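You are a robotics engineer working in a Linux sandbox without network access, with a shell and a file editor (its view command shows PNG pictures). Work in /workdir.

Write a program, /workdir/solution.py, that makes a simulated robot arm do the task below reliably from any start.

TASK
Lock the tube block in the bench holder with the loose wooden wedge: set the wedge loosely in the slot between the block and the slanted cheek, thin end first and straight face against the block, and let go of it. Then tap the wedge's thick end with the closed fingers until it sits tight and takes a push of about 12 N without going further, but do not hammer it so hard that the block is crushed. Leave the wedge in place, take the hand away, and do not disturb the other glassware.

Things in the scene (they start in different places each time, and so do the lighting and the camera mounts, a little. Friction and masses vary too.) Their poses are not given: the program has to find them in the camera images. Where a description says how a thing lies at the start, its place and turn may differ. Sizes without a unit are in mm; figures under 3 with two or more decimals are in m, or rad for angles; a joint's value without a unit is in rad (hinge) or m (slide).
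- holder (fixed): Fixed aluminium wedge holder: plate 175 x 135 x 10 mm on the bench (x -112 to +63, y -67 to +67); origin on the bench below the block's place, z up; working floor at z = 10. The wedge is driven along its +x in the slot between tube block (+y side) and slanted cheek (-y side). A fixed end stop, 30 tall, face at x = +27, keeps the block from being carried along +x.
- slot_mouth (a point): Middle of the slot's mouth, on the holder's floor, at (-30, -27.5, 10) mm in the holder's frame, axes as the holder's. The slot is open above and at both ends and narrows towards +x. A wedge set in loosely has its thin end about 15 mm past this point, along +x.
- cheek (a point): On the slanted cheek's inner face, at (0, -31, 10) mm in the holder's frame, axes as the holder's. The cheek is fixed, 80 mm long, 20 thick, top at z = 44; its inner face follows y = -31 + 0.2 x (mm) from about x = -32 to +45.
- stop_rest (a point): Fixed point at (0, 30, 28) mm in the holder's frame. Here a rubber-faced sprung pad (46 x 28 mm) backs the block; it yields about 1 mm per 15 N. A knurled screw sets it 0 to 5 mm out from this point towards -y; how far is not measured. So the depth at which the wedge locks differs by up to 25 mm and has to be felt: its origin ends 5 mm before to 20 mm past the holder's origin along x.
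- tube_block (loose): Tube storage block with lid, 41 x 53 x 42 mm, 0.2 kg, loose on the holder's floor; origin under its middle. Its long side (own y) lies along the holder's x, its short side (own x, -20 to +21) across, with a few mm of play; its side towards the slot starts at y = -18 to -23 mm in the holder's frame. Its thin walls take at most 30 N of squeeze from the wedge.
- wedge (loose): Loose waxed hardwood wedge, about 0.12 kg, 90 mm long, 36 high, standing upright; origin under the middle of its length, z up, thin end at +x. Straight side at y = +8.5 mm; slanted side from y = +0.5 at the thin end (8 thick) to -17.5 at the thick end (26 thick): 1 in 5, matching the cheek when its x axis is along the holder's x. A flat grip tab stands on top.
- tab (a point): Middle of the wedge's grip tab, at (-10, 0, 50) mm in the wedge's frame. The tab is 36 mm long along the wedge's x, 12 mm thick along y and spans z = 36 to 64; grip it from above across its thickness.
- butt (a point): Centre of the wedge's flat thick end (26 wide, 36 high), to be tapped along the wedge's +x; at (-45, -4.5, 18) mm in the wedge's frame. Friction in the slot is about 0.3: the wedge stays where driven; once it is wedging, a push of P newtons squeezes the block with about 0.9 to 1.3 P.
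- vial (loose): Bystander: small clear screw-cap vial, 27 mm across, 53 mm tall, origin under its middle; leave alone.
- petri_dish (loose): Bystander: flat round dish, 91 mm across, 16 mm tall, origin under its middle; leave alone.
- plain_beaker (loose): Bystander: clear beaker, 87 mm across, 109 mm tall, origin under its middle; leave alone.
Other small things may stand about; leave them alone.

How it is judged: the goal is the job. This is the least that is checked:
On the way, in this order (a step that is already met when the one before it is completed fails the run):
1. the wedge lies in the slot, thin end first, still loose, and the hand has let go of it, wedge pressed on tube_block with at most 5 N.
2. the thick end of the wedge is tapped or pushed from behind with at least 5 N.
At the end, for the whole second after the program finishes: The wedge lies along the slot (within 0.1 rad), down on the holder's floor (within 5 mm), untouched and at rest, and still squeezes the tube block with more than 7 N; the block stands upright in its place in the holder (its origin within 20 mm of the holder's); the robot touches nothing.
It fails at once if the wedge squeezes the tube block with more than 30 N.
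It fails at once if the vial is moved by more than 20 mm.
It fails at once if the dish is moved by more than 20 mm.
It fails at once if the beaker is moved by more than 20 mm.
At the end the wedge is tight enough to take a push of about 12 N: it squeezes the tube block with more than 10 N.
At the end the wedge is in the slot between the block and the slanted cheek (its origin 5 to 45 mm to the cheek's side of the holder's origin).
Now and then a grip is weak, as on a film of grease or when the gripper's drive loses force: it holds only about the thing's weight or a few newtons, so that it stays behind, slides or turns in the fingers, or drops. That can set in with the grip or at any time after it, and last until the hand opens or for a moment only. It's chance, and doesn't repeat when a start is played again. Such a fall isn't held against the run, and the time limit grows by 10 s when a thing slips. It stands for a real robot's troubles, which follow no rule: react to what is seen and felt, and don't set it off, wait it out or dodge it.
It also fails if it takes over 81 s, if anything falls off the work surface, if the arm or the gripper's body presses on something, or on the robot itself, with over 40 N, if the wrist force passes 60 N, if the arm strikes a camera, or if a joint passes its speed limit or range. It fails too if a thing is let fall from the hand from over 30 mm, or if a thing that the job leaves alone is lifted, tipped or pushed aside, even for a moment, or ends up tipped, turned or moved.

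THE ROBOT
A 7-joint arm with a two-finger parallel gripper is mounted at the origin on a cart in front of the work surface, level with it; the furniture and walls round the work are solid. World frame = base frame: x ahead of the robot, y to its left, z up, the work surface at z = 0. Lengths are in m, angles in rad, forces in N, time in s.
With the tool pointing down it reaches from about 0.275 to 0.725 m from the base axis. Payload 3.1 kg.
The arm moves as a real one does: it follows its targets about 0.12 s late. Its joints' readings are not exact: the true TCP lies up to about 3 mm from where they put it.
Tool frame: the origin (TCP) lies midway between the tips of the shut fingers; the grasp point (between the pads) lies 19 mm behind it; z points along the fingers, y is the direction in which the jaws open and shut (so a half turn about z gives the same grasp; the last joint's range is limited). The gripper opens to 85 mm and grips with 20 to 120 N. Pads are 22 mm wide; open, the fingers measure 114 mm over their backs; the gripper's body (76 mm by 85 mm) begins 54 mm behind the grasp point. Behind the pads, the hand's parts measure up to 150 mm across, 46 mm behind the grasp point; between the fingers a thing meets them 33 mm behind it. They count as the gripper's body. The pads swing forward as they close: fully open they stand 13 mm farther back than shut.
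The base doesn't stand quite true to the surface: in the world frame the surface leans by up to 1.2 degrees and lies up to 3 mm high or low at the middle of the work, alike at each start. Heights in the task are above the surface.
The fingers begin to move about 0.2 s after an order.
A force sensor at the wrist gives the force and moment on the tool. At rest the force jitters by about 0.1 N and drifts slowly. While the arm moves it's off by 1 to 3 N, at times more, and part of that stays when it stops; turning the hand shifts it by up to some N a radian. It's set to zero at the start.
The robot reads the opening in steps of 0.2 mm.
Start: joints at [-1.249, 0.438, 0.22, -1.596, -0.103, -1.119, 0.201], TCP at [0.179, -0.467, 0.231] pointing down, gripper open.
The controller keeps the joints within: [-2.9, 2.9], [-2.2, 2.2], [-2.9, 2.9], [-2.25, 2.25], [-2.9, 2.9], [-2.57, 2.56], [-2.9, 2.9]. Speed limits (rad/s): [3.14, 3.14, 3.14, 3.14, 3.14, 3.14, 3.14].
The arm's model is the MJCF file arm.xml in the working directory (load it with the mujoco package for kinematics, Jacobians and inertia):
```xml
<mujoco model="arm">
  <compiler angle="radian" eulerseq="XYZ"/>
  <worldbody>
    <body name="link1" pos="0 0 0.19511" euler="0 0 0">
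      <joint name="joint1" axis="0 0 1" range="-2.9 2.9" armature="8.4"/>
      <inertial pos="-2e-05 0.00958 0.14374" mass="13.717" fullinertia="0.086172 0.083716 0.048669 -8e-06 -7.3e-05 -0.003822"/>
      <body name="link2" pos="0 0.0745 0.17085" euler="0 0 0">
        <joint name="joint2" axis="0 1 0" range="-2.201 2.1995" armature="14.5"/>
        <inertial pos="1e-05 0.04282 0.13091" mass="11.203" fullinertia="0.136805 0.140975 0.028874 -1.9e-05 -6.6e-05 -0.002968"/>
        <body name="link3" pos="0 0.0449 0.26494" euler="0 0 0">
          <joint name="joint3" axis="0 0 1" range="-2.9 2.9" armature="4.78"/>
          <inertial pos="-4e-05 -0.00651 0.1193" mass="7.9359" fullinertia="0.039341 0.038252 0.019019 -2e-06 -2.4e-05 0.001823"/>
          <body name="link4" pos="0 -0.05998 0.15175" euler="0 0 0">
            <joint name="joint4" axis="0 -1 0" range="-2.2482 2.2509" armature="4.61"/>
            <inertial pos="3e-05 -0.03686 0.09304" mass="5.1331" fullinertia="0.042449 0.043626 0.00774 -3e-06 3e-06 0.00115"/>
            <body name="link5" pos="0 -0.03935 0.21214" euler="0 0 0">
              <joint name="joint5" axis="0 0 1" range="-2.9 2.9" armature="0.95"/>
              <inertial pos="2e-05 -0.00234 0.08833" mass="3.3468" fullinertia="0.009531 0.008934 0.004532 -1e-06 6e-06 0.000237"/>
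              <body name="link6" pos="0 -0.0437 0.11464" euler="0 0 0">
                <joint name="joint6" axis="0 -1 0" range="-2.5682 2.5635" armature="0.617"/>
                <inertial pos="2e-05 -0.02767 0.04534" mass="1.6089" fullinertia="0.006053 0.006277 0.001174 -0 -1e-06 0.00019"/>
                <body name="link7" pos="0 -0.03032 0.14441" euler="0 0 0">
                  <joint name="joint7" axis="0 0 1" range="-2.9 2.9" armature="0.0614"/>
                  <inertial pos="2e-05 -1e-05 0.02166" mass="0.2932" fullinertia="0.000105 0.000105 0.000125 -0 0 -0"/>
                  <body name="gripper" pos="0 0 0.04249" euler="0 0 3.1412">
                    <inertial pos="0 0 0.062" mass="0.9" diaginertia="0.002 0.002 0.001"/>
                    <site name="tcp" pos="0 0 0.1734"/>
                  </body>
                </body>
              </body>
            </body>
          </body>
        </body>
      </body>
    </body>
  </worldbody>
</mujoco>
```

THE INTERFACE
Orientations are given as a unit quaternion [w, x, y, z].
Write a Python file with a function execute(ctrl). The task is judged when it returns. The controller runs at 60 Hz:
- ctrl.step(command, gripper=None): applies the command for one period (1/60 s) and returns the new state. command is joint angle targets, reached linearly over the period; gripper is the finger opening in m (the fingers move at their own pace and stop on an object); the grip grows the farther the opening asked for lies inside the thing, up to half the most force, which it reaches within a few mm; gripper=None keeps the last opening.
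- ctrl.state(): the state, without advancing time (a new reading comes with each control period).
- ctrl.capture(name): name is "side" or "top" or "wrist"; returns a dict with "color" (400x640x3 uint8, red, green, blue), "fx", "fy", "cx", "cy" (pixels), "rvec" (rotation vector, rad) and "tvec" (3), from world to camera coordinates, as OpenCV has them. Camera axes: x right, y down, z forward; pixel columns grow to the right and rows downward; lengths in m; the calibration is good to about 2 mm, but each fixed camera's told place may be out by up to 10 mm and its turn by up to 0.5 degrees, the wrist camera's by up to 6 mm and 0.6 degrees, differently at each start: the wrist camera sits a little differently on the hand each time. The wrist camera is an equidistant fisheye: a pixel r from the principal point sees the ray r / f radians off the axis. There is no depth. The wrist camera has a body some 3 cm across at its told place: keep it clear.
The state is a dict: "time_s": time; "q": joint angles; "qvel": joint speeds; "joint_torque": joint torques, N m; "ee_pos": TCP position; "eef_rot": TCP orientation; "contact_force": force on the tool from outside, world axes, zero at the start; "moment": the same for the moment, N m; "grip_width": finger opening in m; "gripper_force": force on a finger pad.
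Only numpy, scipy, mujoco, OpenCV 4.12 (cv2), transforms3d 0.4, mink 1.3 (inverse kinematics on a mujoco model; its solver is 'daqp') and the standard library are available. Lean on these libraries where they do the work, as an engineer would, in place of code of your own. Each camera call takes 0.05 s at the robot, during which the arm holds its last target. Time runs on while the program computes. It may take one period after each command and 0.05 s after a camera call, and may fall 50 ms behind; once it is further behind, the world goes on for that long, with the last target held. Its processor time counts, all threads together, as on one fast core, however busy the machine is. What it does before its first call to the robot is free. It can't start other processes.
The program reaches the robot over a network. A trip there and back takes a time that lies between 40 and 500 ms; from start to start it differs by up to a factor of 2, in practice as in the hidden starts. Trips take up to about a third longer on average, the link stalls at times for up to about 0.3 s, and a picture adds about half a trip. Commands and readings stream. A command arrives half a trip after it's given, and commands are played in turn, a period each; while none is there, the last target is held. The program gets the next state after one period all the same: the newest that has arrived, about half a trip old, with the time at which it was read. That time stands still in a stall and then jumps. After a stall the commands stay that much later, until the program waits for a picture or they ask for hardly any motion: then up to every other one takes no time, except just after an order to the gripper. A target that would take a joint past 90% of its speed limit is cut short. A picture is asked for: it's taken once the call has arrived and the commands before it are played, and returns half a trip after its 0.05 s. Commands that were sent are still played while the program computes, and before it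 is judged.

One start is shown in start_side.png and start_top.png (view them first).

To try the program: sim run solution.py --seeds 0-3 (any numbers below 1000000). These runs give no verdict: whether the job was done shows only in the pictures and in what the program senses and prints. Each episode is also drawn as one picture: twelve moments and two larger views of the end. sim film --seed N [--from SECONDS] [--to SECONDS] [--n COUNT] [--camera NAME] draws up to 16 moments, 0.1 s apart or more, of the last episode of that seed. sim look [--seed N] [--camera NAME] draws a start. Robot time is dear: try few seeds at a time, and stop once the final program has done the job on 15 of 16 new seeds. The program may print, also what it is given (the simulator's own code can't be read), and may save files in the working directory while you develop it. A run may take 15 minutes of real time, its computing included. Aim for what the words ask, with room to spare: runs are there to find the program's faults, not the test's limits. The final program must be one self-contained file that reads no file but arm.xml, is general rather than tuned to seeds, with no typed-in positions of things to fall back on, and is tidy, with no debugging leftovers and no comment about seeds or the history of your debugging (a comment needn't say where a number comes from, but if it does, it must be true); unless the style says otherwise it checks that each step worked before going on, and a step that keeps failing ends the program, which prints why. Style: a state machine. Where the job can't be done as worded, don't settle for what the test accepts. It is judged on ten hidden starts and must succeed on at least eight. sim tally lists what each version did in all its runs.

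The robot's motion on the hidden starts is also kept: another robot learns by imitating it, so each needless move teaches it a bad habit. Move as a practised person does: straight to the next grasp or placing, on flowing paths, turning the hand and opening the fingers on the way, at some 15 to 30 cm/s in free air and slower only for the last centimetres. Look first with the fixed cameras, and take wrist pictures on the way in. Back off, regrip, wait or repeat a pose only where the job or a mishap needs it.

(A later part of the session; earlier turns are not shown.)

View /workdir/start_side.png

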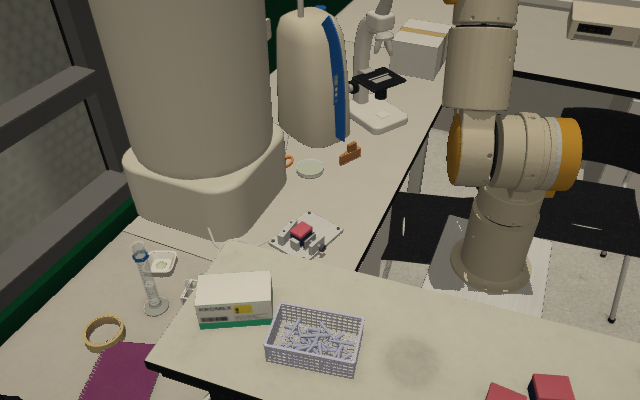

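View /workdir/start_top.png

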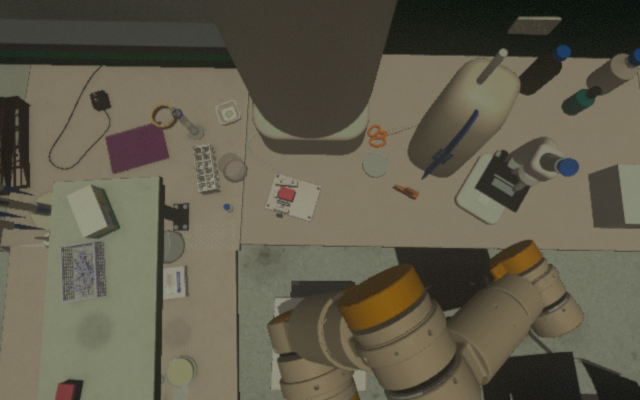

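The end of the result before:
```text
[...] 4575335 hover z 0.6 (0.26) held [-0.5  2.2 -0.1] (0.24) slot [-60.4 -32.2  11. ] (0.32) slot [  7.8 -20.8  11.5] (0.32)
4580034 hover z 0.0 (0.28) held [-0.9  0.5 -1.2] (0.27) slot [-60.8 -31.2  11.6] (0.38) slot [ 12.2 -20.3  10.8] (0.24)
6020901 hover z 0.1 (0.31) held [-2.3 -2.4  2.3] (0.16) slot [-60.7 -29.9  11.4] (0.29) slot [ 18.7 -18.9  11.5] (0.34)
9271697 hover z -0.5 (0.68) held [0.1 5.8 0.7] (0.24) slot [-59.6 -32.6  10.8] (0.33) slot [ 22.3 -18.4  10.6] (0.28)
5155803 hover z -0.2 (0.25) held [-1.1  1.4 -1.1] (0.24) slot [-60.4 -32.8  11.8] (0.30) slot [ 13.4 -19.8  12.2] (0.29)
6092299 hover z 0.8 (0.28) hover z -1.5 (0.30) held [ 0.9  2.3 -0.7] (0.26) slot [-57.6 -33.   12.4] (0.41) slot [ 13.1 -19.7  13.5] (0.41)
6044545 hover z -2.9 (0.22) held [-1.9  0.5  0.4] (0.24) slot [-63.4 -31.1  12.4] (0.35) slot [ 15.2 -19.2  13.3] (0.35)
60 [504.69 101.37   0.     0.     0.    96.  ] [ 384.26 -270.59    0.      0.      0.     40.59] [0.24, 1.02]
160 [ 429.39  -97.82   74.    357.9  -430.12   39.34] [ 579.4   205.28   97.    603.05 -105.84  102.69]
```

```bash
cd /workdir; cat > t11.py <<'E'
from ov import *
src=open('solution.py').read()
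class C:
    def state(s): return s.st
    def capture(s,n): return s.shot
for b in (0.001,.15,.25,.4):
    G={};exec(src.replace('0.5 + 0.4 * x[0]',f'0.5 + {b} * x[0]'),G);Z=[];HZ=[]
    for f in sorted(glob.glob('data/r_*')):
        r=pickle.load(open(f,'rb'))
        if len(r['pics'])<4 or r['wedge'] is None: continue
        c=C();c.st=r['pics'][0][2];j=G['Job'](c);j.told_mount,j.mount=r['told'],r['mount']
        c.shot,c.st=r['pics'][2][1:3];w,hand=j.wrist_picture()
        W=find_wedge(Picture(r['pics'][0][1]),lambda p:[(p,(.02,.02,0,0,0,.35))],1.2);T=G['refine_wedge'](w,W,(.015,.015,.004,0,0,.1))
        Z.append(T[:3,3]*1e3);HZ.append(r['holder'][:3,3]*1e3)
    for n,Z in(('wedge',np.array(Z)),('holder',np.array(HZ))):
        A=np.c_[np.ones(len(Z)),Z[:,0]-500,Z[:,1]];k=np.linalg.lstsq(A,Z[:,2])[0];e=Z[:,2]-A@k;print(b,n,k*[1,1e3,1e3],e.std().round(2),e.min().round(1),e.max().round(1))
E
python t11.py
```

```text
0.001 wedge [-3.22  0.02 -9.77] 1.14 -2.3 2.2
0.001 holder [-3.71 -7.79 -4.19] 0.77 -1.1 2.9
0.15 wedge [-3.28  0.58 -8.47] 0.71 -1.7 1.2
0.15 holder [-3.71 -7.79 -4.19] 0.77 -1.1 2.9
0.25 wedge [-3.28  0.57 -8.13] 0.9 -1.9 1.7
0.25 holder [-3.71 -7.79 -4.19] 0.77 -1.1 2.9
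0.4 wedge [-3.24  0.72 -7.83] 1.02 -2.2 2.0
0.4 holder [-3.71 -7.79 -4.19] 0.77 -1.1 2.9
```

```bash
cd /workdir; python - <<'E'
s=open('solution.py').read()
def rep(a,b):
    global s
    assert a in s,a
    s=s.replace(a,b)
rep("0.5 + 0.4 * x[0]","0.5 + 0.2 * x[0]")
a=s.index("# ---------------------------------------------------------------- the job")
s=s[:a]+'''# ---------------------------------------------------------------- the job

def tab_grip(pitch):
    """The hand's pose in the wedge's frame, astride the tab over the centre of mass."""
    height = (43 + 11 * abs(np.sin(pitch))) * MM    # keeps the pads 7 mm above the wedge's body
    return (frame((WEDGE_CENTRE[0], 0, 52 * MM), (0, pitch, 0)) @ POINT_DOWN
            @ frame((0, 0, (52 * MM - height) / np.cos(pitch))))


# Upright if there is room; otherwise pitched about the jaws' axis, which leaves the wedge level.
GRIPS = [tab_grip(pitch * DEG) for pitch in (0, -12, 12, -24, 24)]
FINGER_EDGE = MM * np.array([11, 0, 0])     # the shut fingertips' front edge, in the tool frame

# Finger openings.
TAB_WIDTH = 12 * MM
OPEN, LIGHT_GRIP, FIRM_GRIP = 34 * MM, 11.3 * MM, 5 * MM

# Heights: the wedge's underside over the bench (clears the dish and the plate) and over the
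# holder's floor, and the fingertips over the bench (clears the tab and the block).
CARRY_HEIGHT, ENTRY_HEIGHT, CLEAR_HEIGHT = 28 * MM, 15 * MM, 86 * MM

# Along the holder's x: the wedge's origin before the slot and set loosely in it,
# and the range of the butt in which the wedge can bite.
ENTRY_X, LOOSE_X = -90 * MM, -60 * MM
FIRST_BITE_X, LAST_BITE_X = -58 * MM, -14 * MM

# Forces.
BUMP = 10.0     # more than free motion gives
TOUCH = 6.0     # the same for slow motion
BITE = 4.0      # the wedge has begun to squeeze
PROOF = 12.0    # the push that the wedge must take
DRIVE = 15.0    # the hardest tap: well past PROOF, well short of crushing the block

SLOT_FRICTION = 0.3
FEEL_SPEED = 0.014
BACK_OFF = 11 * MM
# The arm is springy. Force per ordered advance, against a wedge that holds and one that yields:
HOLDING_STIFFNESS, DRIVING_STIFFNESS = 4.0 / MM, 1.5 / MM

MAX_VISITS, MAX_TAPS = 5, 10


class Job:
    """Each state is a method that does one step, checks it and returns the next state.

    survey > approach > grasp > carry > inspect > set_down > line_up > drive > tap > withdraw
    A mishap leads to recover (and search, if the wedge is out of sight) and back to approach.
    """

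    def __init__(self, ctrl):
        self.ctrl = ctrl
        self.arm = Arm(ctrl)
        self.told_mount = self.mount = None     # the wrist camera's pose on the hand
        self.holder = self.wedge = None         # latest poses in the world
        self.wedge_from_top = None              # until the wrist camera has seen it
        self.holder_seen_close = False
        self.slot_side = -23 * MM               # the block's side; the narrowest slot until seen
        self.grip = None                        # the hand's pose in the wedge's frame
        self.finger_lean = np.eye(4)            # keeps the tapping hand off the furniture
        self.stroke = self.push = 0.0           # the last tap: ordered depth and peak force
        self.depth = self.tightness = 0.0       # the greatest depth reached and force given

    def run(self):
        state, visits = self.survey, Counter()
        while state:
            name = state.__name__
            visits[name] += 1
            if visits[name] > (MAX_TAPS if state == self.tap else MAX_VISITS):
                raise Failed(f"the step '{name}' keeps failing")
            self.say(name)
            state = state()

    def say(self, text):
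        print(f"{self.arm.state['time_s']:5.1f} s  {text}")

    # -- states

    def survey(self):
        """Find the holder and the wedge from above, and calibrate the wrist camera on the pads."""
        top = Picture(self.ctrl.capture("top"))
        wrist = Picture(self.ctrl.capture("wrist"), fisheye=True)
        self.arm.tare()
        self.told_mount = inv(self.arm.pose) @ wrist.pose
        self.mount = calibrate_wrist(wrist, self.told_mount)
        self.holder = find_holder(top)
        self.wedge = self.wedge_from_top = find_wedge(top, lambda place: [(place, STANDING)], 1.2)
        for name, found in (("pads", self.mount), ("holder", self.holder), ("wedge", self.wedge)):
            if found is None:
                self.say(f"cannot make out the {name}")
                return self.survey
        return self.approach

    def approach(self):
        """Go above the tab, turning the hand and setting the fingers on the way, and look again."""
        self.go_over(self.choose_grip()[0])
        picture, _ = self.wrist_picture()
        wedge = refine_wedge(picture, self.wedge, (15 * MM, 15 * MM, 4 * MM, 0, 0, 6 * DEG))
        if wedge is not None and self.wedge_from_top is None:
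            wedge = refine_wedge(picture, self.resting(wedge), (5 * MM, 5 * MM, 3 * MM, 0, 0, 3 * DEG))
        if wedge is None:
            wedge = find_wedge(picture, self.stances, 0.8)
        if wedge is None:
            return self.search
        if wedge[2, 2] < np.cos(30 * DEG):
            raise Failed("the wedge has fallen on its side, and its tab cannot be gripped from above")
        if self.wedge_from_top is not None:
            # The top camera is out by much the same at the holder as at the wedge.
            self.holder[:3, 3] += wedge[:3, 3] - self.wedge_from_top[:3, 3]
            self.wedge_from_top = None
        surprise, self.wedge = inv(self.wedge) @ wedge, wedge
        if self.holder_seen_close and self.lies_in_slot():
            return self.line_up
        close = np.linalg.norm(surprise[:3, 3]) < 45 * MM and abs(heading(surprise)) < 25 * DEG
        return self.grasp if close else self.approach

    def grasp(self):
        """Come down astride the tab and grip it."""
        arm, hand = self.arm, self.choose_grip()[1]
        if arm.move((hand @ frame((0, 0, -26 * MM)), 0.11), (hand, 0.06), stop=self.bumped):
            self.say("the fingers landed on something")
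            return self.recover
        # The last millimetres are closed slowly, so that the pads do not slam the wedge down.
        for opening in np.linspace(TAB_WIDTH + 5 * MM, FIRM_GRIP, 22):
            arm.send(arm.target, opening)
        arm.hold(0.8, until=lambda: arm.opening < TAB_WIDTH)
        if not self.tab_between_pads():
            self.say(f"missed the tab: the fingers stand {arm.opening / MM:.1f} mm apart")
            return self.recover
        return self.carry

    def carry(self):
        """Lift the wedge a little and bring it before the slot."""
        rise = max(self.holder[2, 3] + CARRY_HEIGHT - self.wedge[2, 3], 14 * MM)
        entry = with_room(self.holding(self.in_slot(ENTRY_X, ENTRY_HEIGHT), MOST_LEAN))
        if self.arm.move((self.raised(rise), 0.06), (entry, SPEED), stop=lambda: self.mishap(1.5 * BUMP)):
            return self.recover
        return self.inspect

    def inspect(self):
        """Measure the slot, and how the wedge sits in the fingers."""
        picture, hand = self.wrist_picture()
        self.look_at_holder(picture)
        if self.mishap(BUMP):
            return self.recover
        if not self.holder_seen_close:
            self.say("cannot make out the holder's bolts")
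            self.arm.move((self.raised(10 * MM), 0.05))
            return self.inspect
        expected = hand @ inv(self.grip)
        held = refine_wedge(picture, expected, (1.5 * MM, 1 * MM, 8 * MM, 0, 8 * DEG, 1 * DEG))
        if held is None:
            self.say("the wedge does not sit straight in the fingers")
            return self.recover
        slip = inv(expected) @ held
        slid, turned = WEDGE_CENTRE[2] - apply(slip, WEDGE_CENTRE)[2], np.arcsin(slip[0, 2])
        if slid > 4 * MM or abs(turned) > 6 * DEG:
            self.say(f"the wedge slid {slid / MM:.0f} mm and turned {turned / DEG:.0f} degrees in the fingers")
        # The wedge is taken to hang a little lower than it looks, so that it is not pressed down.
        if abs(turned) > 6 * DEG:
            self.grip = frame((0, 0, 3 * MM)) @ inv(held) @ hand
        else:
            self.grip = frame((0, 0, max(slid + 2 * MM, -2 * MM))) @ self.grip
        return self.set_down

    def set_down(self):
        """Slide the thin end into the slot, lower the wedge onto the floor and let go."""
        arm = self.arm
        over, down = (with_room(self.holding(self.in_slot(LOOSE_X, lift), 12 * DEG)) for lift in (5 * MM, 0))
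        # A light grip lets the tab slide in the pads should the wedge touch down early.
        if arm.move((over, 0.05), (down, 0.008), fingers=(0, LIGHT_GRIP), stop=lambda: self.mishap(TOUCH)):
            arm.ease_off()
        self.let_go()
        self.wedge = self.resting(arm.pose @ inv(self.grip))
        return self.line_up if self.lies_in_slot() else self.recover

    def line_up(self):
        """Hop over the tab to above the butt, shutting the fingers, and check how the wedge lies."""
        arm, start = self.arm, self.butt_x() - 12 * MM
        self.finger_lean = np.eye(4)
        for x in (start, LAST_BITE_X - 8 * MM):
            hand = self.behind_butt(x)
            leant = with_room(arm.lean_clear(hand, MOST_LEAN, shut=True))
            self.finger_lean[:3, :3] @= (inv(hand) @ leant)[:3, :3]
        rise = self.rise_clear()
        if arm.move(*rise, (self.behind_butt(start, 58 * MM), 0.12), fingers=(len(rise), 0.0), stop=self.bumped):
            self.say("the fingers met something")
            return self.recover
        wedge = refine_wedge(self.wrist_picture()[0], self.wedge, IN_SLOT)
        if wedge is not None:
            self.wedge = wedge
        if wedge is None or not self.lies_in_slot():
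            self.say("the wedge does not lie in the slot")
            return self.recover
        return self.drive

    def drive(self):
        """Come down behind the butt and slide the wedge through its free travel until it bites."""
        arm = self.arm
        x, speed = self.butt_x() - 11 * MM, 0.0
        if arm.move((self.behind_butt(x), 0.1), stop=self.bumped):
            self.say("the fingers landed on something")
            return self.recover
        while self.thrust() < (BITE if x > FIRST_BITE_X else TOUCH + 1):
            if x > LAST_BITE_X or (x > FIRST_BITE_X and self.bumped()):
                raise Failed("the fingers do not feel the wedge bite")
            speed = min(speed + 0.3 * DT, np.clip(4.0 * (FIRST_BITE_X - x), FEEL_SPEED, 0.08))
            # Near the bite, never run far ahead of the readings: the link may stall.
            if x < FIRST_BITE_X or x < self.finger_x() + 7 * MM:
                x += speed * DT
            arm.send(hand_target(self.behind_butt(x)))
        self.stroke = x
        self.push, self.depth = self.strike(touching=True)
        if self.depth < FIRST_BITE_X - 6 * MM:
            self.say("the wedge caught on something before it could bite")
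            self.wedge = self.in_slot(self.depth - BUTT[0])
            return self.recover
        self.tightness = self.push
        self.say(f"the wedge bit with {self.push:.1f} N")
        return self.tap

    def tap(self):
        """One tap: harder than the last until the wedge is tight, then a test that it takes PROOF."""
        tight = self.tightness > DRIVE - 1.2
        if tight:
            self.stroke += np.clip((PROOF + 1.5 - self.push) / HOLDING_STIFFNESS, -0.2 * MM, 1 * MM)
        else:
            self.stroke += np.clip((DRIVE - self.push) / DRIVING_STIFFNESS, 0.5 * MM, 3.2 * MM)
        if self.stroke > LAST_BITE_X + 8 * MM:
            raise Failed("the wedge goes through the slot without tightening")
        self.push, depth = self.strike()
        further = max(depth - self.depth, 0)
        self.depth, self.tightness = self.depth + further, max(self.tightness, self.push)
        self.say(f"tapped with {self.push:.1f} N; the wedge went {further / MM:.1f} mm further")
        return self.withdraw if tight and self.push >= PROOF and further < 0.3 * MM else self.tap

    def withdraw(self):
        """Take the hand away and see that the wedge has stayed where it was driven."""
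        self.arm.move((self.behind_butt(self.depth - 18 * MM), 0.05),
                      (self.behind_butt(self.depth - 35 * MM, 80 * MM), 0.15))
        x = self.depth - BUTT[0]
        driven = level(self.holder @ frame((x, on_cheek(x), FLOOR)))
        wedge = refine_wedge(self.wrist_picture()[0], driven, IN_SLOT)
        if wedge is None:
            raise Failed("the wedge felt tight, but the last picture does not confirm its place")
        off = inv(driven) @ wedge
        if np.abs(off[:3, 3]).max() > 5 * MM or abs(heading(off)) > 0.05:
            raise Failed("the wedge felt tight, but does not lie where it was driven")
        self.say(f"locked, with the wedge's origin {x / MM:+.0f} mm along the slot")
        return None

    def recover(self):
        """After a slip or a knock: stop pressing, put the wedge down if it is still held, and let go."""
        arm = self.arm
        if self.bumped():
            arm.ease_off()
        if self.tab_between_pads():
            held = arm.pose @ inv(self.grip)
            drop = held[2, 3] - self.resting(held)[2, 3] - 2 * MM
            if drop > 0:
                arm.tare()
                arm.move((self.raised(-drop), 0.008), fingers=(0, LIGHT_GRIP), stop=lambda: self.mishap(TOUCH))
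        if self.tab_between_pads() or arm.state["gripper_force"] > 1:
            self.let_go()
        self.wedge = self.resting(self.wedge)
        return self.approach

    def search(self):
        """The wedge is not where it should be: look for it from higher up."""
        high = frame((0, 0, 0.19)) @ level(self.wedge) @ POINT_DOWN @ frame((-50 * MM, 0, 0))
        self.go_over(with_room(self.arm.lean_clear(high, MOST_LEAN)))
        wedge = find_wedge(self.wrist_picture()[0], self.stances, 1.0)
        if wedge is None:
            raise Failed("cannot find the wedge again")
        self.wedge = wedge
        return self.approach

    # -- seeing

    def wrist_picture(self):
        """A wrist picture, and the hand's pose when it was taken."""
        self.arm.hold(0.05)     # the arm lags; this takes the blur out
        picture = Picture(self.ctrl.capture("wrist"), fisheye=True)
        self.arm.tare()
        hand = picture.pose @ inv(self.told_mount)
        picture.pose = hand @ self.mount
        gap = self.arm.opening / 2 / MM
        finger = box((-12, 12), (gap, gap + 16), (0, -60))
        linkage = box((-20, 20), (gap + 1, 75), (-38, -110))
        palm = box((-20, 9), (-75, 75), (-70, -110))
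        parts = (finger, finger * (1, -1, 1), linkage, linkage * (1, -1, 1), palm)
        picture.hand_parts = [apply(hand, MM * part) for part in parts]
        return picture, hand

    def look_at_holder(self, picture):
        holder = refine_holder(picture, level(self.holder))
        if holder is not None:
            self.holder, self.holder_seen_close = holder, True
            side = block_side(picture, holder)
            if side is not None:
                self.slot_side = np.clip(side, -24 * MM, -16 * MM)

    def resting(self, wedge):
        """How a wedge stands at that place: on the bench, on the holder's plate or across its edge."""
        flat = level(wedge)
        flat[2, 3] = self.holder[2, 3]
        xs = np.linspace(-45, 45, 46) * MM
        under = apply(inv(self.holder) @ flat, box(xs, (0,), (0,)))
        on_plate = xs[(np.abs(under[:, :2] - PLATE_CENTRE) < PLATE_HALF).all(1)]
        if len(on_plate) == 0:
            return flat
        if on_plate[0] < WEDGE_CENTRE[0] < on_plate[-1]:
            return flat @ frame((0, 0, FLOOR))
        low, edge = (xs[0], on_plate[0]) if on_plate[0] > WEDGE_CENTRE[0] else (xs[-1], on_plate[-1])
        return flat @ frame((low, 0, 0), (0, -np.arctan(FLOOR / (edge - low)), 0)) @ frame((-low, 0, 0))

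    def stances(self, place):
        """Guesses for a wedge that has been dropped: standing, or lying on either side."""
        standing = self.resting(place)
        return [(standing, DROPPED)] + [
            (standing @ frame((0, 28 * MM * side, 8.5 * MM), (side * np.pi / 2, 0, 0)), TOPPLED)
            for side in (1, -1)]

    def butt_x(self):
        return apply(inv(self.holder) @ self.wedge, BUTT)[0]

    def lies_in_slot(self):
        """Does the wedge stand with its thin end past the block's corner, pointing down the slot?"""
        wedge = inv(self.holder) @ self.wedge
        x, y, _ = apply(wedge, THIN_END)
        return (wedge[2, 2] > np.cos(10 * DEG) and abs(heading(wedge)) < 10 * DEG
                and x > -23 * MM and 0 < y - cheek_face(x) < 16 * MM)

    # -- feeling

    def bumped(self):
        return np.linalg.norm(self.arm.force) > BUMP

    def tab_between_pads(self):
        return abs(self.arm.opening - TAB_WIDTH) < 3 * MM

    def mishap(self, limit):
        """Has the held wedge been lost, or met something? While it is held, note where it is."""
        if not self.tab_between_pads():
            self.say("the wedge has slipped out of the fingers")
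            return True
        self.wedge = self.arm.pose @ inv(self.grip)
        if np.linalg.norm(self.arm.force) > limit:
            self.say("the wedge has met something")
            return True
        return False

    def finger_x(self):
        return apply(inv(self.holder) @ self.arm.pose, FINGER_EDGE)[0]

    def thrust(self):
        """The push along the slot, less what is lost by the fingers pressing the wedge on the floor."""
        along, _, up = self.arm.force @ self.holder[:3, :3]
        return -along - SLOT_FRICTION * max(up, 0)

    # -- places for the hand

    def in_slot(self, x, lift=0.0):
        """The wedge's pose with its origin at the holder's x, midway between the cheek and the block."""
        y = (on_cheek(x) + self.slot_side - STRAIGHT_SIDE) / 2
        return level(self.holder @ frame((x, y, FLOOR + lift)))

    def holding(self, wedge, limit):
        """The hand's pose on a wedge at `wedge`, leant by at most `limit` to clear the furniture, or None."""
        return self.arm.lean_clear(wedge @ self.grip, limit, apply(wedge, (WEDGE_CENTRE[0], 0, 30 * MM)))

    def above_tab(self):
        """The hand's pose for a look at the wedge on the way to the grip, or None."""
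        hand = frame((0, 0, 25 * MM)) @ self.wedge @ self.grip @ frame((-14 * MM, 0, -42 * MM))
        return self.arm.lean_clear(hand, MOST_LEAN)

    def choose_grip(self):
        """Settle on the first grip that has room at the wedge and at the slot.

        Returns the hand's poses for the look at the wedge and for the grip.
        """
        for keep_out, lean in (((*FURNITURE, STRIP), 6 * DEG), (FURNITURE, 6 * DEG), (FURNITURE, 15 * DEG)):
            for self.grip in GRIPS:
                self.arm.keep_out = keep_out
                hand = self.holding(self.wedge, lean)
                above = None if hand is None else self.above_tab()
                self.arm.keep_out = FURNITURE
                if above is not None and self.holding(self.in_slot(LOOSE_X), 7.5 * DEG) is not None:
                    return above, hand
        raise Failed("the furniture leaves no room to grip the wedge")

    def behind_butt(self, x, lift=0.0):
        """The hand's pose with the fingertips' front edge at the holder's x, on the butt's track.

        The hand leans back a little, so that only that edge meets the butt, at half its height.
        """
        edge = level(self.holder @ frame((x, cheek_face(x) + 13 * MM, FLOOR + 19 * MM + lift)))
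        return edge @ frame(turn=(0, -8 * DEG, 0)) @ POINT_DOWN @ self.finger_lean @ frame(-FINGER_EDGE)

    def raised(self, rise):
        return frame((0, 0, rise)) @ hand_pose(self.arm.target)

    # -- moves

    def rise_clear(self):
        """The leg, if one is needed, that takes the fingertips straight up to CLEAR_HEIGHT."""
        rise = self.holder[2, 3] + CLEAR_HEIGHT - self.arm.target[2]
        return [(self.raised(rise), 0.09)] if rise > 3 * MM else []

    def go_over(self, pose):
        """Move to `pose` with the fingers set for the tab, first rising clear if the hand is low."""
        arm = self.arm
        rise, legs = self.rise_clear(), [(pose, SPEED)]
        way = hand_target(pose) - arm.target
        if np.linalg.norm(way[:2]) > 0.15 and any(
                arm.clearance(hand_pose(arm.target + share * way)) < 2 * CLEARANCE for share in (0.8, 0.9)):
            inward = -70 * MM * pose[:2, 3] / np.hypot(*pose[:2, 3])
            legs = [(frame((*inward, 10 * MM)) @ pose, SPEED), (pose, 0.09)]    # curve in from the open side
        # The long turn of the hand shifts the force reading, hence the wider limit.
        if arm.move(*rise, *legs, fingers=(len(rise), OPEN), stop=lambda: np.linalg.norm(arm.force) > 2 * BUMP):
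            raise Failed("the hand met something on its way to the wedge")

    def let_go(self):
        if not self.arm.hold(2.0, opening=OPEN, until=lambda: self.arm.opening > TAB_WIDTH + 6 * MM):
            raise Failed("the fingers do not open")

    def strike(self, touching=False):
        """Tap to the ordered depth, unless the fingers are on the butt already, and draw back.

        Returns the peak push and the deepest place that the fingers reached.
        """
        arm, felt = self.arm, [(self.thrust(), self.finger_x())]

        def note():
            felt.append((self.thrust(), self.finger_x()))

        def too_hard():
            note()
            return felt[-1][0] > DRIVE + 2

        def off_the_butt():
            note()
            return felt[-1][0] < 2.5 and felt[-1][1] < np.max(felt, axis=0)[1] - 1 * MM

        if not touching and not arm.move((self.behind_butt(self.stroke), 0.025), stop=too_hard):
            arm.hold(0.1, until=too_hard)
        arm.move((self.behind_butt(self.stroke - BACK_OFF), 0.025), stop=note)
        arm.hold(1.0, until=off_the_butt)
        return np.max(felt, axis=0)


def execute(ctrl):
    try:
        Job(ctrl).run()
    except Failed as why:
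        print(f"Stopped: {why}")
'''
rep("BUTT = MM * np.array([-45, -4.5, 18])\n","BUTT, THIN_END = MM * np.array([-45, -4.5, 18]), MM * np.array([45, 4.5, 0])\nSTRAIGHT_SIDE = 8.5 * MM\n")
rep("CHEEK_Y, CHEEK_SLOPE = -31 * MM, 0.2\n","")
rep('''

# ---------------------------------------------------------------- pictures
''','''

def cheek_face(x):
    """The holder's y of the cheek's inner face at its x."""
    return -31 * MM + 0.2 * x


def on_cheek(x):
    """The holder's y of the wedge's origin when it lies against the cheek at that x."""
    return cheek_face(x) + 8.5 * MM


# ---------------------------------------------------------------- pictures
''')
rep("def fit_wedge(",'''# How far a guess at the wedge's pose may be out: along x, y, z and about x, y, z.
STANDING = (20 * MM, 20 * MM, 0, 0, 0, 20 * DEG)
DROPPED = (20 * MM, 20 * MM, 4 * MM, 0, 0, 20 * DEG)
TOPPLED = (20 * MM, 20 * MM, 6 * MM, 5 * DEG, 8 * DEG, 20 * DEG)
IN_SLOT = (8 * MM, 5 * MM, 2 * MM, 0, 0, 6 * DEG)


def fit_wedge(''')
open('solution.py','w').write(s)
E
sed -n 1,480p solution.py
```

```text
"""Lock the tube block in its holder with the wooden wedge.

A state machine (class Job) finds the parts with the top camera, refines their poses with the
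wrist camera on the way in, sets the wedge loosely in the slot and taps it tight by feel.

Units are m, rad, N and s. Poses of things are 4x4 matrices. The hand's targets are 6-vectors:
TCP position, yaw, and the lean off the vertical as a rotation vector about world x and y.
"""
from collections import Counter, deque

import cv2
import mink
import mujoco
import numpy as np
from scipy.optimize import least_squares
from scipy.spatial.transform import Rotation

MM = 1e-3
DEG = np.pi / 180
DT = 1 / 60
inv = np.linalg.inv


class Failed(Exception):
    """The job cannot go on; the message says why."""


# ---------------------------------------------------------------- geometry

def frame(xyz=(0, 0, 0), turn=(0, 0, 0)):
    """Pose from a position and a rotation vector."""
    pose = np.eye(4)
    pose[:3, :3] = cv2.Rodrigues(np.array(turn, float))[0]
    pose[:3, 3] = xyz
    return pose


def apply(pose, points):
    return np.asarray(points) @ pose[:3, :3].T + pose[:3, 3]


def heading(pose):
    return np.arctan2(pose[1, 0], pose[0, 0])


def wrap(angle):
    return (angle + np.pi) % (2 * np.pi) - np.pi


def level(pose):
    """The pose with its tilt taken out."""
    return frame(pose[:3, 3], (0, 0, heading(pose)))


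def box(xs, ys, zs):
    return np.array([(x, y, z) for x in xs for y in ys for z in zs], float)


POINT_DOWN = frame(turn=(np.pi, 0, 0))


def hand_pose(target):
    return frame(target[:3], (target[4], target[5], 0)) @ frame(turn=(0, 0, target[3])) @ POINT_DOWN


def hand_target(pose):
    up = -pose[:3, 2]
    lean = np.array([-up[1], up[0], 0]) / np.sinc(np.arccos(np.clip(up[2], -1, 1)) / np.pi)
    yaw = heading(frame(turn=-lean) @ pose)
    # Of the equivalent yaws, take the one nearest the middle of the last joint's range.
    bearing = np.arctan2(pose[1, 3], pose[0, 3])
    return np.array([*pose[:3, 3], bearing + wrap(yaw - bearing), *lean[:2]])


# ---------------------------------------------------------------- the parts, in their own frames

# The wedge as it shows in pictures: its edges are eased, which slims the outline a little.
WEDGE_BODY = MM * np.array([(x, y, z) for z in (0.2, 35.8) for x, y in
                            ((45, 8.3), (45, 0.7), (-45, -17.3), (-45, 8.3))])
WEDGE_TAB = MM * np.vstack([box((-28, 8), (-4, 4), (35, 62)), box((-26, 6), (-6, 6), (35, 62)),
                            box((-26, 6), (-4, 4), (64,))])
WEDGE_PARTS = (WEDGE_BODY, WEDGE_TAB)
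WEDGE_CENTRE = MM * np.array([-8.5, -1, 22])
BUTT, THIN_END = MM * np.array([-45, -4.5, 18]), MM * np.array([45, 4.5, 0])
STRAIGHT_SIDE = 8.5 * MM

FLOOR = 10 * MM
LID_TOP = 52 * MM
PLATE_CENTRE, PLATE_HALF = MM * np.array([-24.5, 0]), MM * np.array([87.5, 67.5])
# The holder's dark bolt heads, measured in wrist pictures: four on the plate, two on the cheek.
BOLTS = MM * np.array([(-103.6, 56.3, 11.8), (-103.6, -55.4, 11.8), (53.6, 56.3, 11.8),
                       (53.7, -58.2, 11.8), (-11.2, -44.5, 44.6), (29.3, -36.3, 44.6)])
BOLT_RADII = MM * np.array([4.9, 4.9, 4.9, 4.9, 3.4, 3.4])

# Outline of the inner face of a fully open pad as the wrist camera sees it, in the tool frame.
PAD_EDGES = MM * np.array([
    [(9.4, 43.6, -13.4), (9.4, 48.0, -13.4)],
    [(-7.0, 43.05, -13.4), (7.0, 43.05, -13.4)],
    [(-11.2, 43.35, -38.0), (-11.2, 43.35, -18.0)]])


def cheek_face(x):
    """The holder's y of the cheek's inner face at its x."""
    return -31 * MM + 0.2 * x


def on_cheek(x):
    """The holder's y of the wedge's origin when it lies against the cheek at that x."""
    return cheek_face(x) + 8.5 * MM


# ---------------------------------------------------------------- pictures

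class Picture:
    """A colour picture together with its camera's model."""

    def __init__(self, shot, fisheye=False):
        self.rgb = shot["color"]
        self.focal = np.array([shot["fx"], shot["fy"]])
        self.centre = np.array([shot["cx"], shot["cy"]])
        self.pose = inv(frame(np.ravel(shot["tvec"]), np.ravel(shot["rvec"])))
        self.fisheye = fisheye
        self.hand_parts = []    # convex world shapes that hide what lies behind them
        self.grey = cv2.cvtColor(self.rgb, cv2.COLOR_RGB2GRAY).astype(np.float32)

    def pixels(self, points):
        p = apply(inv(self.pose), points)
        if not self.fisheye:
            return p[..., :2] / p[..., 2:] * self.focal + self.centre
        off = np.linalg.norm(p[..., :2], axis=-1, keepdims=True) + 1e-12
        return p[..., :2] / off * np.arctan2(off, p[..., 2:]) * self.focal + self.centre

    def rays(self, pixels):
        """Unit viewing directions in the camera's frame."""
        xy = (np.asarray(pixels, float) - self.centre) / self.focal
        off = np.linalg.norm(xy, axis=-1, keepdims=True) + 1e-12
        angle = off if self.fisheye else np.arctan(off)
        return np.concatenate([xy / off * np.sin(angle), np.cos(angle)], -1)

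    def at_height(self, pixels, z):
        rays, eye = self.rays(pixels) @ self.pose[:3, :3].T, self.pose[:3, 3]
        return eye + rays * (z - eye[2]) / rays[..., 2:]

    def sample(self, pixels):
        uv = pixels.astype(np.float32)
        return cv2.remap(self.grey, uv[..., 0], uv[..., 1], cv2.INTER_LINEAR,
                         borderMode=cv2.BORDER_REPLICATE)

    def outside(self, rays, parts):
        """Signed distance, in pixels, of each ray from the outline of some convex world shapes."""
        to_camera, nearest = inv(self.pose), np.full(len(rays), np.inf)
        for part in parts:
            p = apply(to_camera, part)
            flat = p[:, :2] / np.maximum(p[:, 2:], 1e-3)
            hull = p[cv2.convexHull(flat.astype(np.float32), returnPoints=False).ravel()]
            normals = np.cross(np.roll(hull, -1, 0), hull)
            normals /= np.linalg.norm(normals, axis=1, keepdims=True) + 1e-15
            nearest = np.minimum(nearest, (rays @ normals.T).max(1))
        return nearest * self.focal[0]

    def in_view(self, pixels):
        inside = ((pixels > 1.5) & (pixels < np.array(self.grey.shape[::-1]) - 2.5)).all(1)
        return inside & (self.outside(self.rays(pixels), self.hand_parts) > 2.5)

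    def blobs(self, colour):
        """Pixel outlines of the red or the wood-brown patches."""
        # Balanced so that the bench is grey; glare then adds little to any colour.
        rgb = self.rgb.astype(np.float32)
        sparse = rgb[::8, ::8].reshape(-1, 3) + 1
        red, green, blue = cv2.split(rgb * np.median(sparse[:, :1] / sparse, axis=0))
        if colour == "red":
            strength, hue_fits = red - green, green - blue < 0.12 * (red - green)
        else:
            strength = red - blue
            hue_fits = (green - blue > 0.18 * strength) & (green - blue < 0.7 * strength)
        # A patch ends where its saturation has fallen to under half.
        saturation = strength / (red + 30)
        least = np.maximum(0.4 * cv2.dilate(saturation, np.ones((5, 5))), 0.1)
        mask = (hue_fits & (saturation > least)).astype(np.uint8)
        found = cv2.findContours(mask, cv2.RETR_EXTERNAL, cv2.CHAIN_APPROX_NONE)[0]
        return [c[:, 0].astype(float) for c in found if cv2.contourArea(c) >= 20]

    def footprint(self, outline, z):
        """Centre, long side, short side and direction of an outline laid on the level z."""
        points = self.at_height(outline, z)[:, :2]
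        centre, sides, angle = cv2.minAreaRect((points / MM).astype(np.float32))
        along = angle * DEG + (np.pi / 2 if sides[1] > sides[0] else 0)
        return np.array([*centre, z / MM]) * MM, max(sides) * MM, min(sides) * MM, along


def within_reach(point):
    return point[0] > 0.2 and 0.25 < np.hypot(*point[:2]) < 0.74


def calibrate_wrist(picture, mount):
    """The wrist camera's true pose on the hand, from where it sees the fully open pads."""
    share = np.linspace(0, 1, 10)[:, None, None]
    edge = (PAD_EDGES[:, 0] + share * (PAD_EDGES[:, 1] - PAD_EDGES[:, 0])).reshape(-1, 3)
    along = np.tile(PAD_EDGES[:, 1] - PAD_EDGES[:, 0], (len(share), 1))
    mirror = np.array([1, -1, 1])
    points = np.vstack([edge, edge * mirror])
    picture.pose = mount
    tangent = picture.pixels(points + 0.01 * np.vstack([along, along * mirror])) - picture.pixels(points)
    normal = tangent[:, ::-1] * (1, -1) / np.linalg.norm(tangent, axis=1, keepdims=True)
    pad_middle = np.repeat([(0, 46, -30), (0, -46, -30)], len(edge), 0) * MM
    normal *= np.sign(((picture.pixels(points) - picture.pixels(pad_middle)) * normal).sum(1))[:, None]

    def contrast(pixels, reach):
        return picture.sample(pixels + reach * normal) - picture.sample(pixels - reach * normal)

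    def seen(x):
        picture.pose = frame(x[:3]) @ mount @ frame(turn=x[3:])
        return picture.pixels(points)

    shifts = box(*[np.arange(-8, 8.1, 1.6) * MM] * 3)
    scores = np.clip(contrast(picture.pixels(points - shifts[:, None]), 2.5), -40, 40).mean(1)
    x = np.r_[shifts[scores.argmax()], 0, 0, 0]
    prior = 0.6 / np.repeat([6 * MM, 0.3 * DEG], 3)
    for span in (5, 2.5):
        offsets = np.arange(-span, span + 0.1, 0.25)[:, None]
        start = seen(x)
        profile = contrast(start + offsets[..., None] * normal, 1.0)
        weight = np.maximum(profile - 0.5 * profile.max(0), 0) + 1e-9
        found = start + ((weight * offsets).sum(0) / weight.sum(0))[:, None] * normal
        fit = least_squares(lambda x: np.r_[((seen(x) - found) * normal).sum(1), prior * x], x,
                            x_scale=1 / prior, loss="soft_l1", f_scale=0.6, max_nfev=6)
        x = fit.x
    if np.median(np.abs(fit.fun[:-6])) > 0.8:
        return None
    return frame(x[:3]) @ mount @ frame(turn=x[3:])


def bolt_map(picture, plane, half, step, radius):
    """How much each place on a square of `plane` looks like a dark disc, from 0 to 1."""
    ticks = np.arange(-half, half + step / 2, step)
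    x, y = np.meshgrid(ticks, ticks)
    places = apply(plane, np.stack([x, y, 0 * x], -1))
    image = cv2.GaussianBlur(np.log(picture.sample(picture.pixels(places)) + 3), (0, 0), 0.8)
    gy, gx = np.gradient(image)
    # Capping the gradient lets a bolt count the same in light, in shade and on a shadow's edge.
    size = np.maximum(np.hypot(gx, gy), 0.25 * step / radius)
    n = int(radius / step + 3)
    u, v = np.meshgrid(np.arange(-n, n + 1), np.arange(-n, n + 1))
    distance = np.hypot(u, v) + 1e-6
    ring = np.exp(-0.5 * ((distance - radius / step) / 0.8) ** 2)
    ring /= ring.sum()
    score = (cv2.filter2D(gx / size, -1, ring * u / distance)
             + cv2.filter2D(gy / size, -1, ring * v / distance))
    return score, places


def find_holder(picture):
    """Rough pose of the holder: the plate's four bolts, looked for round the block's red lid."""
    best, holder = 0.3, None
    half, step = 135 * MM, 1.5 * MM
    for outline in picture.blobs("red"):
        lid, length, width, _ = picture.footprint(outline, LID_TOP)
        if not (within_reach(lid) and 35 * MM < length < 80 * MM and width > 25 * MM):
            continue
        score, _ = bolt_map(picture, frame((*lid[:2], BOLTS[0, 2])), half, step, BOLT_RADII[0])
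        poses = box(np.arange(-6, 7) * step, np.arange(-6, 7) * step, np.arange(360) * DEG)
        bolts = (poses[:, :1] + 1j * poses[:, 1:2]
                 + np.exp(1j * poses[:, 2:]) * (BOLTS[:4, 0] + 1j * BOLTS[:4, 1]))
        rows, columns = (np.rint((part + half) / step).astype(int) for part in (bolts.imag, bolts.real))
        total = score[rows, columns].mean(1)
        if total.max() > best:
            x, y, yaw = poses[total.argmax()]
            best, holder = total.max(), frame((lid[0] + x, lid[1] + y, 0), (0, 0, yaw))
    return holder


def refine_holder(picture, rough):
    """Pose of the holder from its bolts in a wrist picture, or None if too few are seen."""
    half, step = 30 * MM, 0.6 * MM
    maps = [bolt_map(picture, rough @ frame(bolt), half, step, radius)
            for bolt, radius in zip(BOLTS, BOLT_RADII)]
    slack = 10
    agreement = sum(cv2.dilate(np.maximum(score, 0) ** 2, np.ones((2 * slack + 1,) * 2))
                    for score, _ in maps)
    agreement = cv2.blur(agreement, (slack + 1,) * 2)
    row, column = np.unravel_index(agreement.argmax(), agreement.shape)
    window = np.s_[max(row - slack, 0):row + slack + 1, max(column - slack, 0):column + slack + 1]
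    bolts, pixels = [], []
    for bolt, (score, places) in zip(BOLTS, maps):
        score, places = score[window], places[window]
        peak = places.reshape(-1, 3)[score.argmax()]
        weight = np.maximum(score - 0.7 * score.max(), 0) * (np.linalg.norm(places - peak, axis=2) < 3 * MM)
        if score.max() > 0.5:
            bolts.append(bolt)
            pixels.append(picture.pixels(np.tensordot(weight, places) / weight.sum()))
    prior = 0.3 / np.array([20 * MM, 20 * MM, 5 * MM, 0.7 * DEG, 0.7 * DEG, 3 * DEG])
    while len(bolts) >= 3:
        fit = least_squares(
            lambda x: np.r_[(picture.pixels(apply(rough @ frame(x[:3], x[3:]), bolts)) - pixels).ravel(),
                            prior * x], np.zeros(6), x_scale=1 / prior, max_nfev=8)
        errors = np.hypot(*fit.fun[:-6].reshape(-1, 2).T)
        if errors.max() < 1.2:
            return rough @ frame(fit.x[:3], fit.x[3:])
        del bolts[errors.argmax()], pixels[errors.argmax()]
    return None


def block_side(picture, holder):
    """The holder-frame y of the block's side towards the slot, or None if the lid is not seen."""
    for outline in sorted(picture.blobs("red"), key=len, reverse=True):
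        lid = apply(inv(holder), picture.at_height(outline, holder[2, 3] + LID_TOP))
        if np.hypot(*lid[:, :2].mean(0)) < 25 * MM:
            return np.percentile(lid[:, 1], 10)
    return None


# How far a guess at the wedge's pose may be out: along x, y, z and about x, y, z.
STANDING = (20 * MM, 20 * MM, 0, 0, 0, 20 * DEG)
DROPPED = (20 * MM, 20 * MM, 4 * MM, 0, 0, 20 * DEG)
TOPPLED = (20 * MM, 20 * MM, 6 * MM, 5 * DEG, 8 * DEG, 20 * DEG)
IN_SLOT = (8 * MM, 5 * MM, 2 * MM, 0, 0, 6 * DEG)


def fit_wedge(picture, outline, guess, spread, rounds=12):
    """Fit the wedge's silhouette to an outline.

    `spread` says how far the guess may be out: along and about the world's axes turned to the
    wedge's heading. Returns the pose and the mean misfit in pixels.
    """
    outline = outline[picture.in_view(outline)]
    if len(outline) < 15:
        return guess, np.inf
    rays = picture.rays(outline[::1 + len(outline) // 150])
    pivot = frame(apply(guess, WEDGE_CENTRE), (0, 0, heading(guess)))
    rest = inv(pivot) @ guess
    free = np.flatnonzero(spread)

    def pose(x):
        change = np.zeros(6)
        change[free] = x[1:] * np.array(spread)[free]
        return pivot @ frame(change[:3], change[3:]) @ rest

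    def misfit(x):
        wedge = pose(x)
        # The outline runs about half a pixel inside the edge; blur and light change that by x[0].
        inset = 0.5 + 0.2 * x[0]
        return np.r_[picture.outside(rays, [apply(wedge, part) for part in WEDGE_PARTS]) + inset, x]

    fit = least_squares(misfit, np.zeros(1 + len(free)), loss="soft_l1", max_nfev=rounds,
                        xtol=1e-3, ftol=1e-3)
    return pose(fit.x), np.abs(fit.fun[:len(rays)]).mean() if np.abs(fit.x).max() < 3.5 else np.inf


def find_wedge(picture, stances, tolerance):
    """Pose of the wedge anywhere in a picture, or None.

    `stances(place)` lists the ways in which a wedge with that place and heading may lie.
    """
    best, wedge = tolerance, None
    for outline in picture.blobs("wood"):
        centre, length, width, along = picture.footprint(outline, WEDGE_CENTRE[2])
        if not (within_reach(centre) and 65 * MM < length < 150 * MM and width < 90 * MM):
            continue
        for yaw in (along, along + np.pi):
            for guess, spread in stances(frame((*centre[:2], 0), (0, 0, yaw))):
                pose, misfit = fit_wedge(picture, outline, guess, spread)
                if misfit < best:
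                    best, wedge = misfit, pose
    return wedge


def refine_wedge(picture, guess, spread):
    """Pose of the wedge that a wrist picture shows near `guess`, or None."""
    expected = picture.pixels(apply(guess, WEDGE_CENTRE))
    near = [o for o in picture.blobs("wood") if np.linalg.norm(o - expected, axis=1).min() < 50]
    if not near:
        return None
    pose, misfit = fit_wedge(picture, max(near, key=len), guess, spread, 25)
    return pose if misfit < 1.0 else None


# ---------------------------------------------------------------- the arm

# Keep-out boxes round the room's tall fixed furniture, measured by camera and by touch:
# middle of the front face (x, y), direction of depth, depth, width, height, corner radius.
FURNITURE = (
    (0.663, 0.045, 0 * DEG, 0.40, 0.39, 0.90, 0.07),       # water tank
    (0.613, -0.388, -24 * DEG, 0.25, 0.21, 0.42, 0.06),    # water purifier
    (0.452, -0.556, -30 * DEG, 0.24, 0.17, 0.50, 0.02))    # microscope
# The purifier's thin blue strip offers no resistance; it is avoided wherever a grip allows.
STRIP = (0.570, -0.369, -24 * DEG, 0.05, 0.012, 0.30, 0.0)
CLEARANCE = 7 * MM
MOST_LEAN = 20 * DEG


def tube(radius, start, end):
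    """Points over a cylinder about the z axis."""
    return np.array([(radius * np.cos(a), radius * np.sin(a), z)
                     for a in np.arange(0, 360, 20) * DEG for z in np.linspace(start, end, 8)])


# Points over the fingers, their linkage, the gripper's body, the camera and the last link,
# in the tool frame, and over the wrist's housing in the frame of link 6.
HAND_HULL = MM * np.vstack([
    box((-11, 0, 11), np.linspace(-25, 25, 5), (0,)),
    box((-11, 0, 11), np.linspace(-32, 32, 5), (-20,)),
    box((-16, 0, 16), np.linspace(-51, 51, 9), (-44,)),
    box((-16, 0, 16), np.linspace(-67, 67, 11), (-92, -104)),
    box(np.linspace(-38, 38, 5), np.linspace(-43, 43, 5), (-73, -120, -170)),
    box((60, 100), (-16, 4, 24), (-125, -163)),
    tube(40, -180, -350)])
WRIST_HULL = MM * tube(49, -63, 110)[:, [0, 2, 1]]

SPEED = 0.19        # mean speeds of a free move; the peaks are half as high again
TURN_RATE = 1.2


class Arm:
    """Streams smooth hand paths to the controller and keeps the latest readings."""

    def __init__(self, ctrl):
        self.model = mujoco.MjModel.from_xml_path("arm.xml")
        self.joints = mink.Configuration(self.model)
        self.trial = mink.Configuration(self.model)
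        self.reach = mink.FrameTask("tcp", "site", 1.0, 0.5, lm_damping=1e-3)
        self.elbow = mink.PostureTask(self.model, [0, 0, 0.02, 0, 0, 0, 0])
        self.limits = [mink.ConfigurationLimit(self.model, min_distance_from_limits=0.05)]
        self.keep_out = FURNITURE
        self.ctrl = ctrl
        self.state = ctrl.state()
        self.joints.update(self.state["q"])
        self.elbow.set_target(self.state["q"])
        self.target = hand_target(self.pose)
        self.forces = deque([self.state["contact_force"]], maxlen=4)
        self.rest_forces = []
        self.zero = np.zeros(3)

    # -- readings

    @property
    def pose(self):
        turn = Rotation.from_quat(self.state["eef_rot"], scalar_first=True)
        return frame(self.state["ee_pos"], turn.as_rotvec())

    @property
    def opening(self):
        return self.state["grip_width"]

    @property
    def force(self):
        """Lightly smoothed force on the hand since the last tare."""
        return np.mean(self.forces, axis=0) - self.zero

    def tare(self):
        """Zero the force on the next readings: the arm lags, so they still show it at rest."""
        self.state = self.ctrl.state()
        self.zero = self.state["contact_force"]
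        self.forces.extend([self.zero] * self.forces.maxlen)
        self.rest_forces = [self.zero]

    # -- planning

    def solve(self, joints, pose, rounds):
        self.reach.set_target(mink.SE3.from_matrix(pose))
        for _ in range(rounds):
            velocity = mink.solve_ik(joints, [self.reach, self.elbow], DT, "daqp", 1e-5, limits=self.limits)
            joints.integrate_inplace(velocity, DT)

    def clearance(self, pose, shut=False):
        """Distance from the furniture with the hand at `pose`; negative if it is out of reach."""
        target = hand_target(pose)
        bearing = np.arctan2(target[1], target[0])
        self.trial.update(np.array([bearing, 0.8, 0.2, -1.5, -0.2, -0.85,
                                    np.clip(bearing - target[3], -2.8, 2.8)]))
        self.solve(self.trial, pose, 6)
        straight_wrist = abs(self.trial.q[5]) < 0.3     # singular
        if straight_wrist or np.abs(self.reach.compute_error(self.trial)).max() > 2e-3:
            return -1.0
        wrist = self.trial.get_transform_frame_to_world("link6", "body").as_matrix()
        points = np.vstack([apply(pose, HAND_HULL * (1, 0.94 if shut else 1, 1)), apply(wrist, WRIST_HULL)])
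        gaps = []
        for x, y, yaw, depth, width, height, radius in self.keep_out:
            local = apply(inv(frame((x, y, 0), (0, 0, yaw))), points) - (depth / 2, 0, 0)
            beyond = np.abs(local) - (depth / 2, width / 2, height) + radius
            gaps.append(np.linalg.norm(np.maximum(beyond, 0), axis=1) + np.minimum(beyond.max(1), 0) - radius)
```

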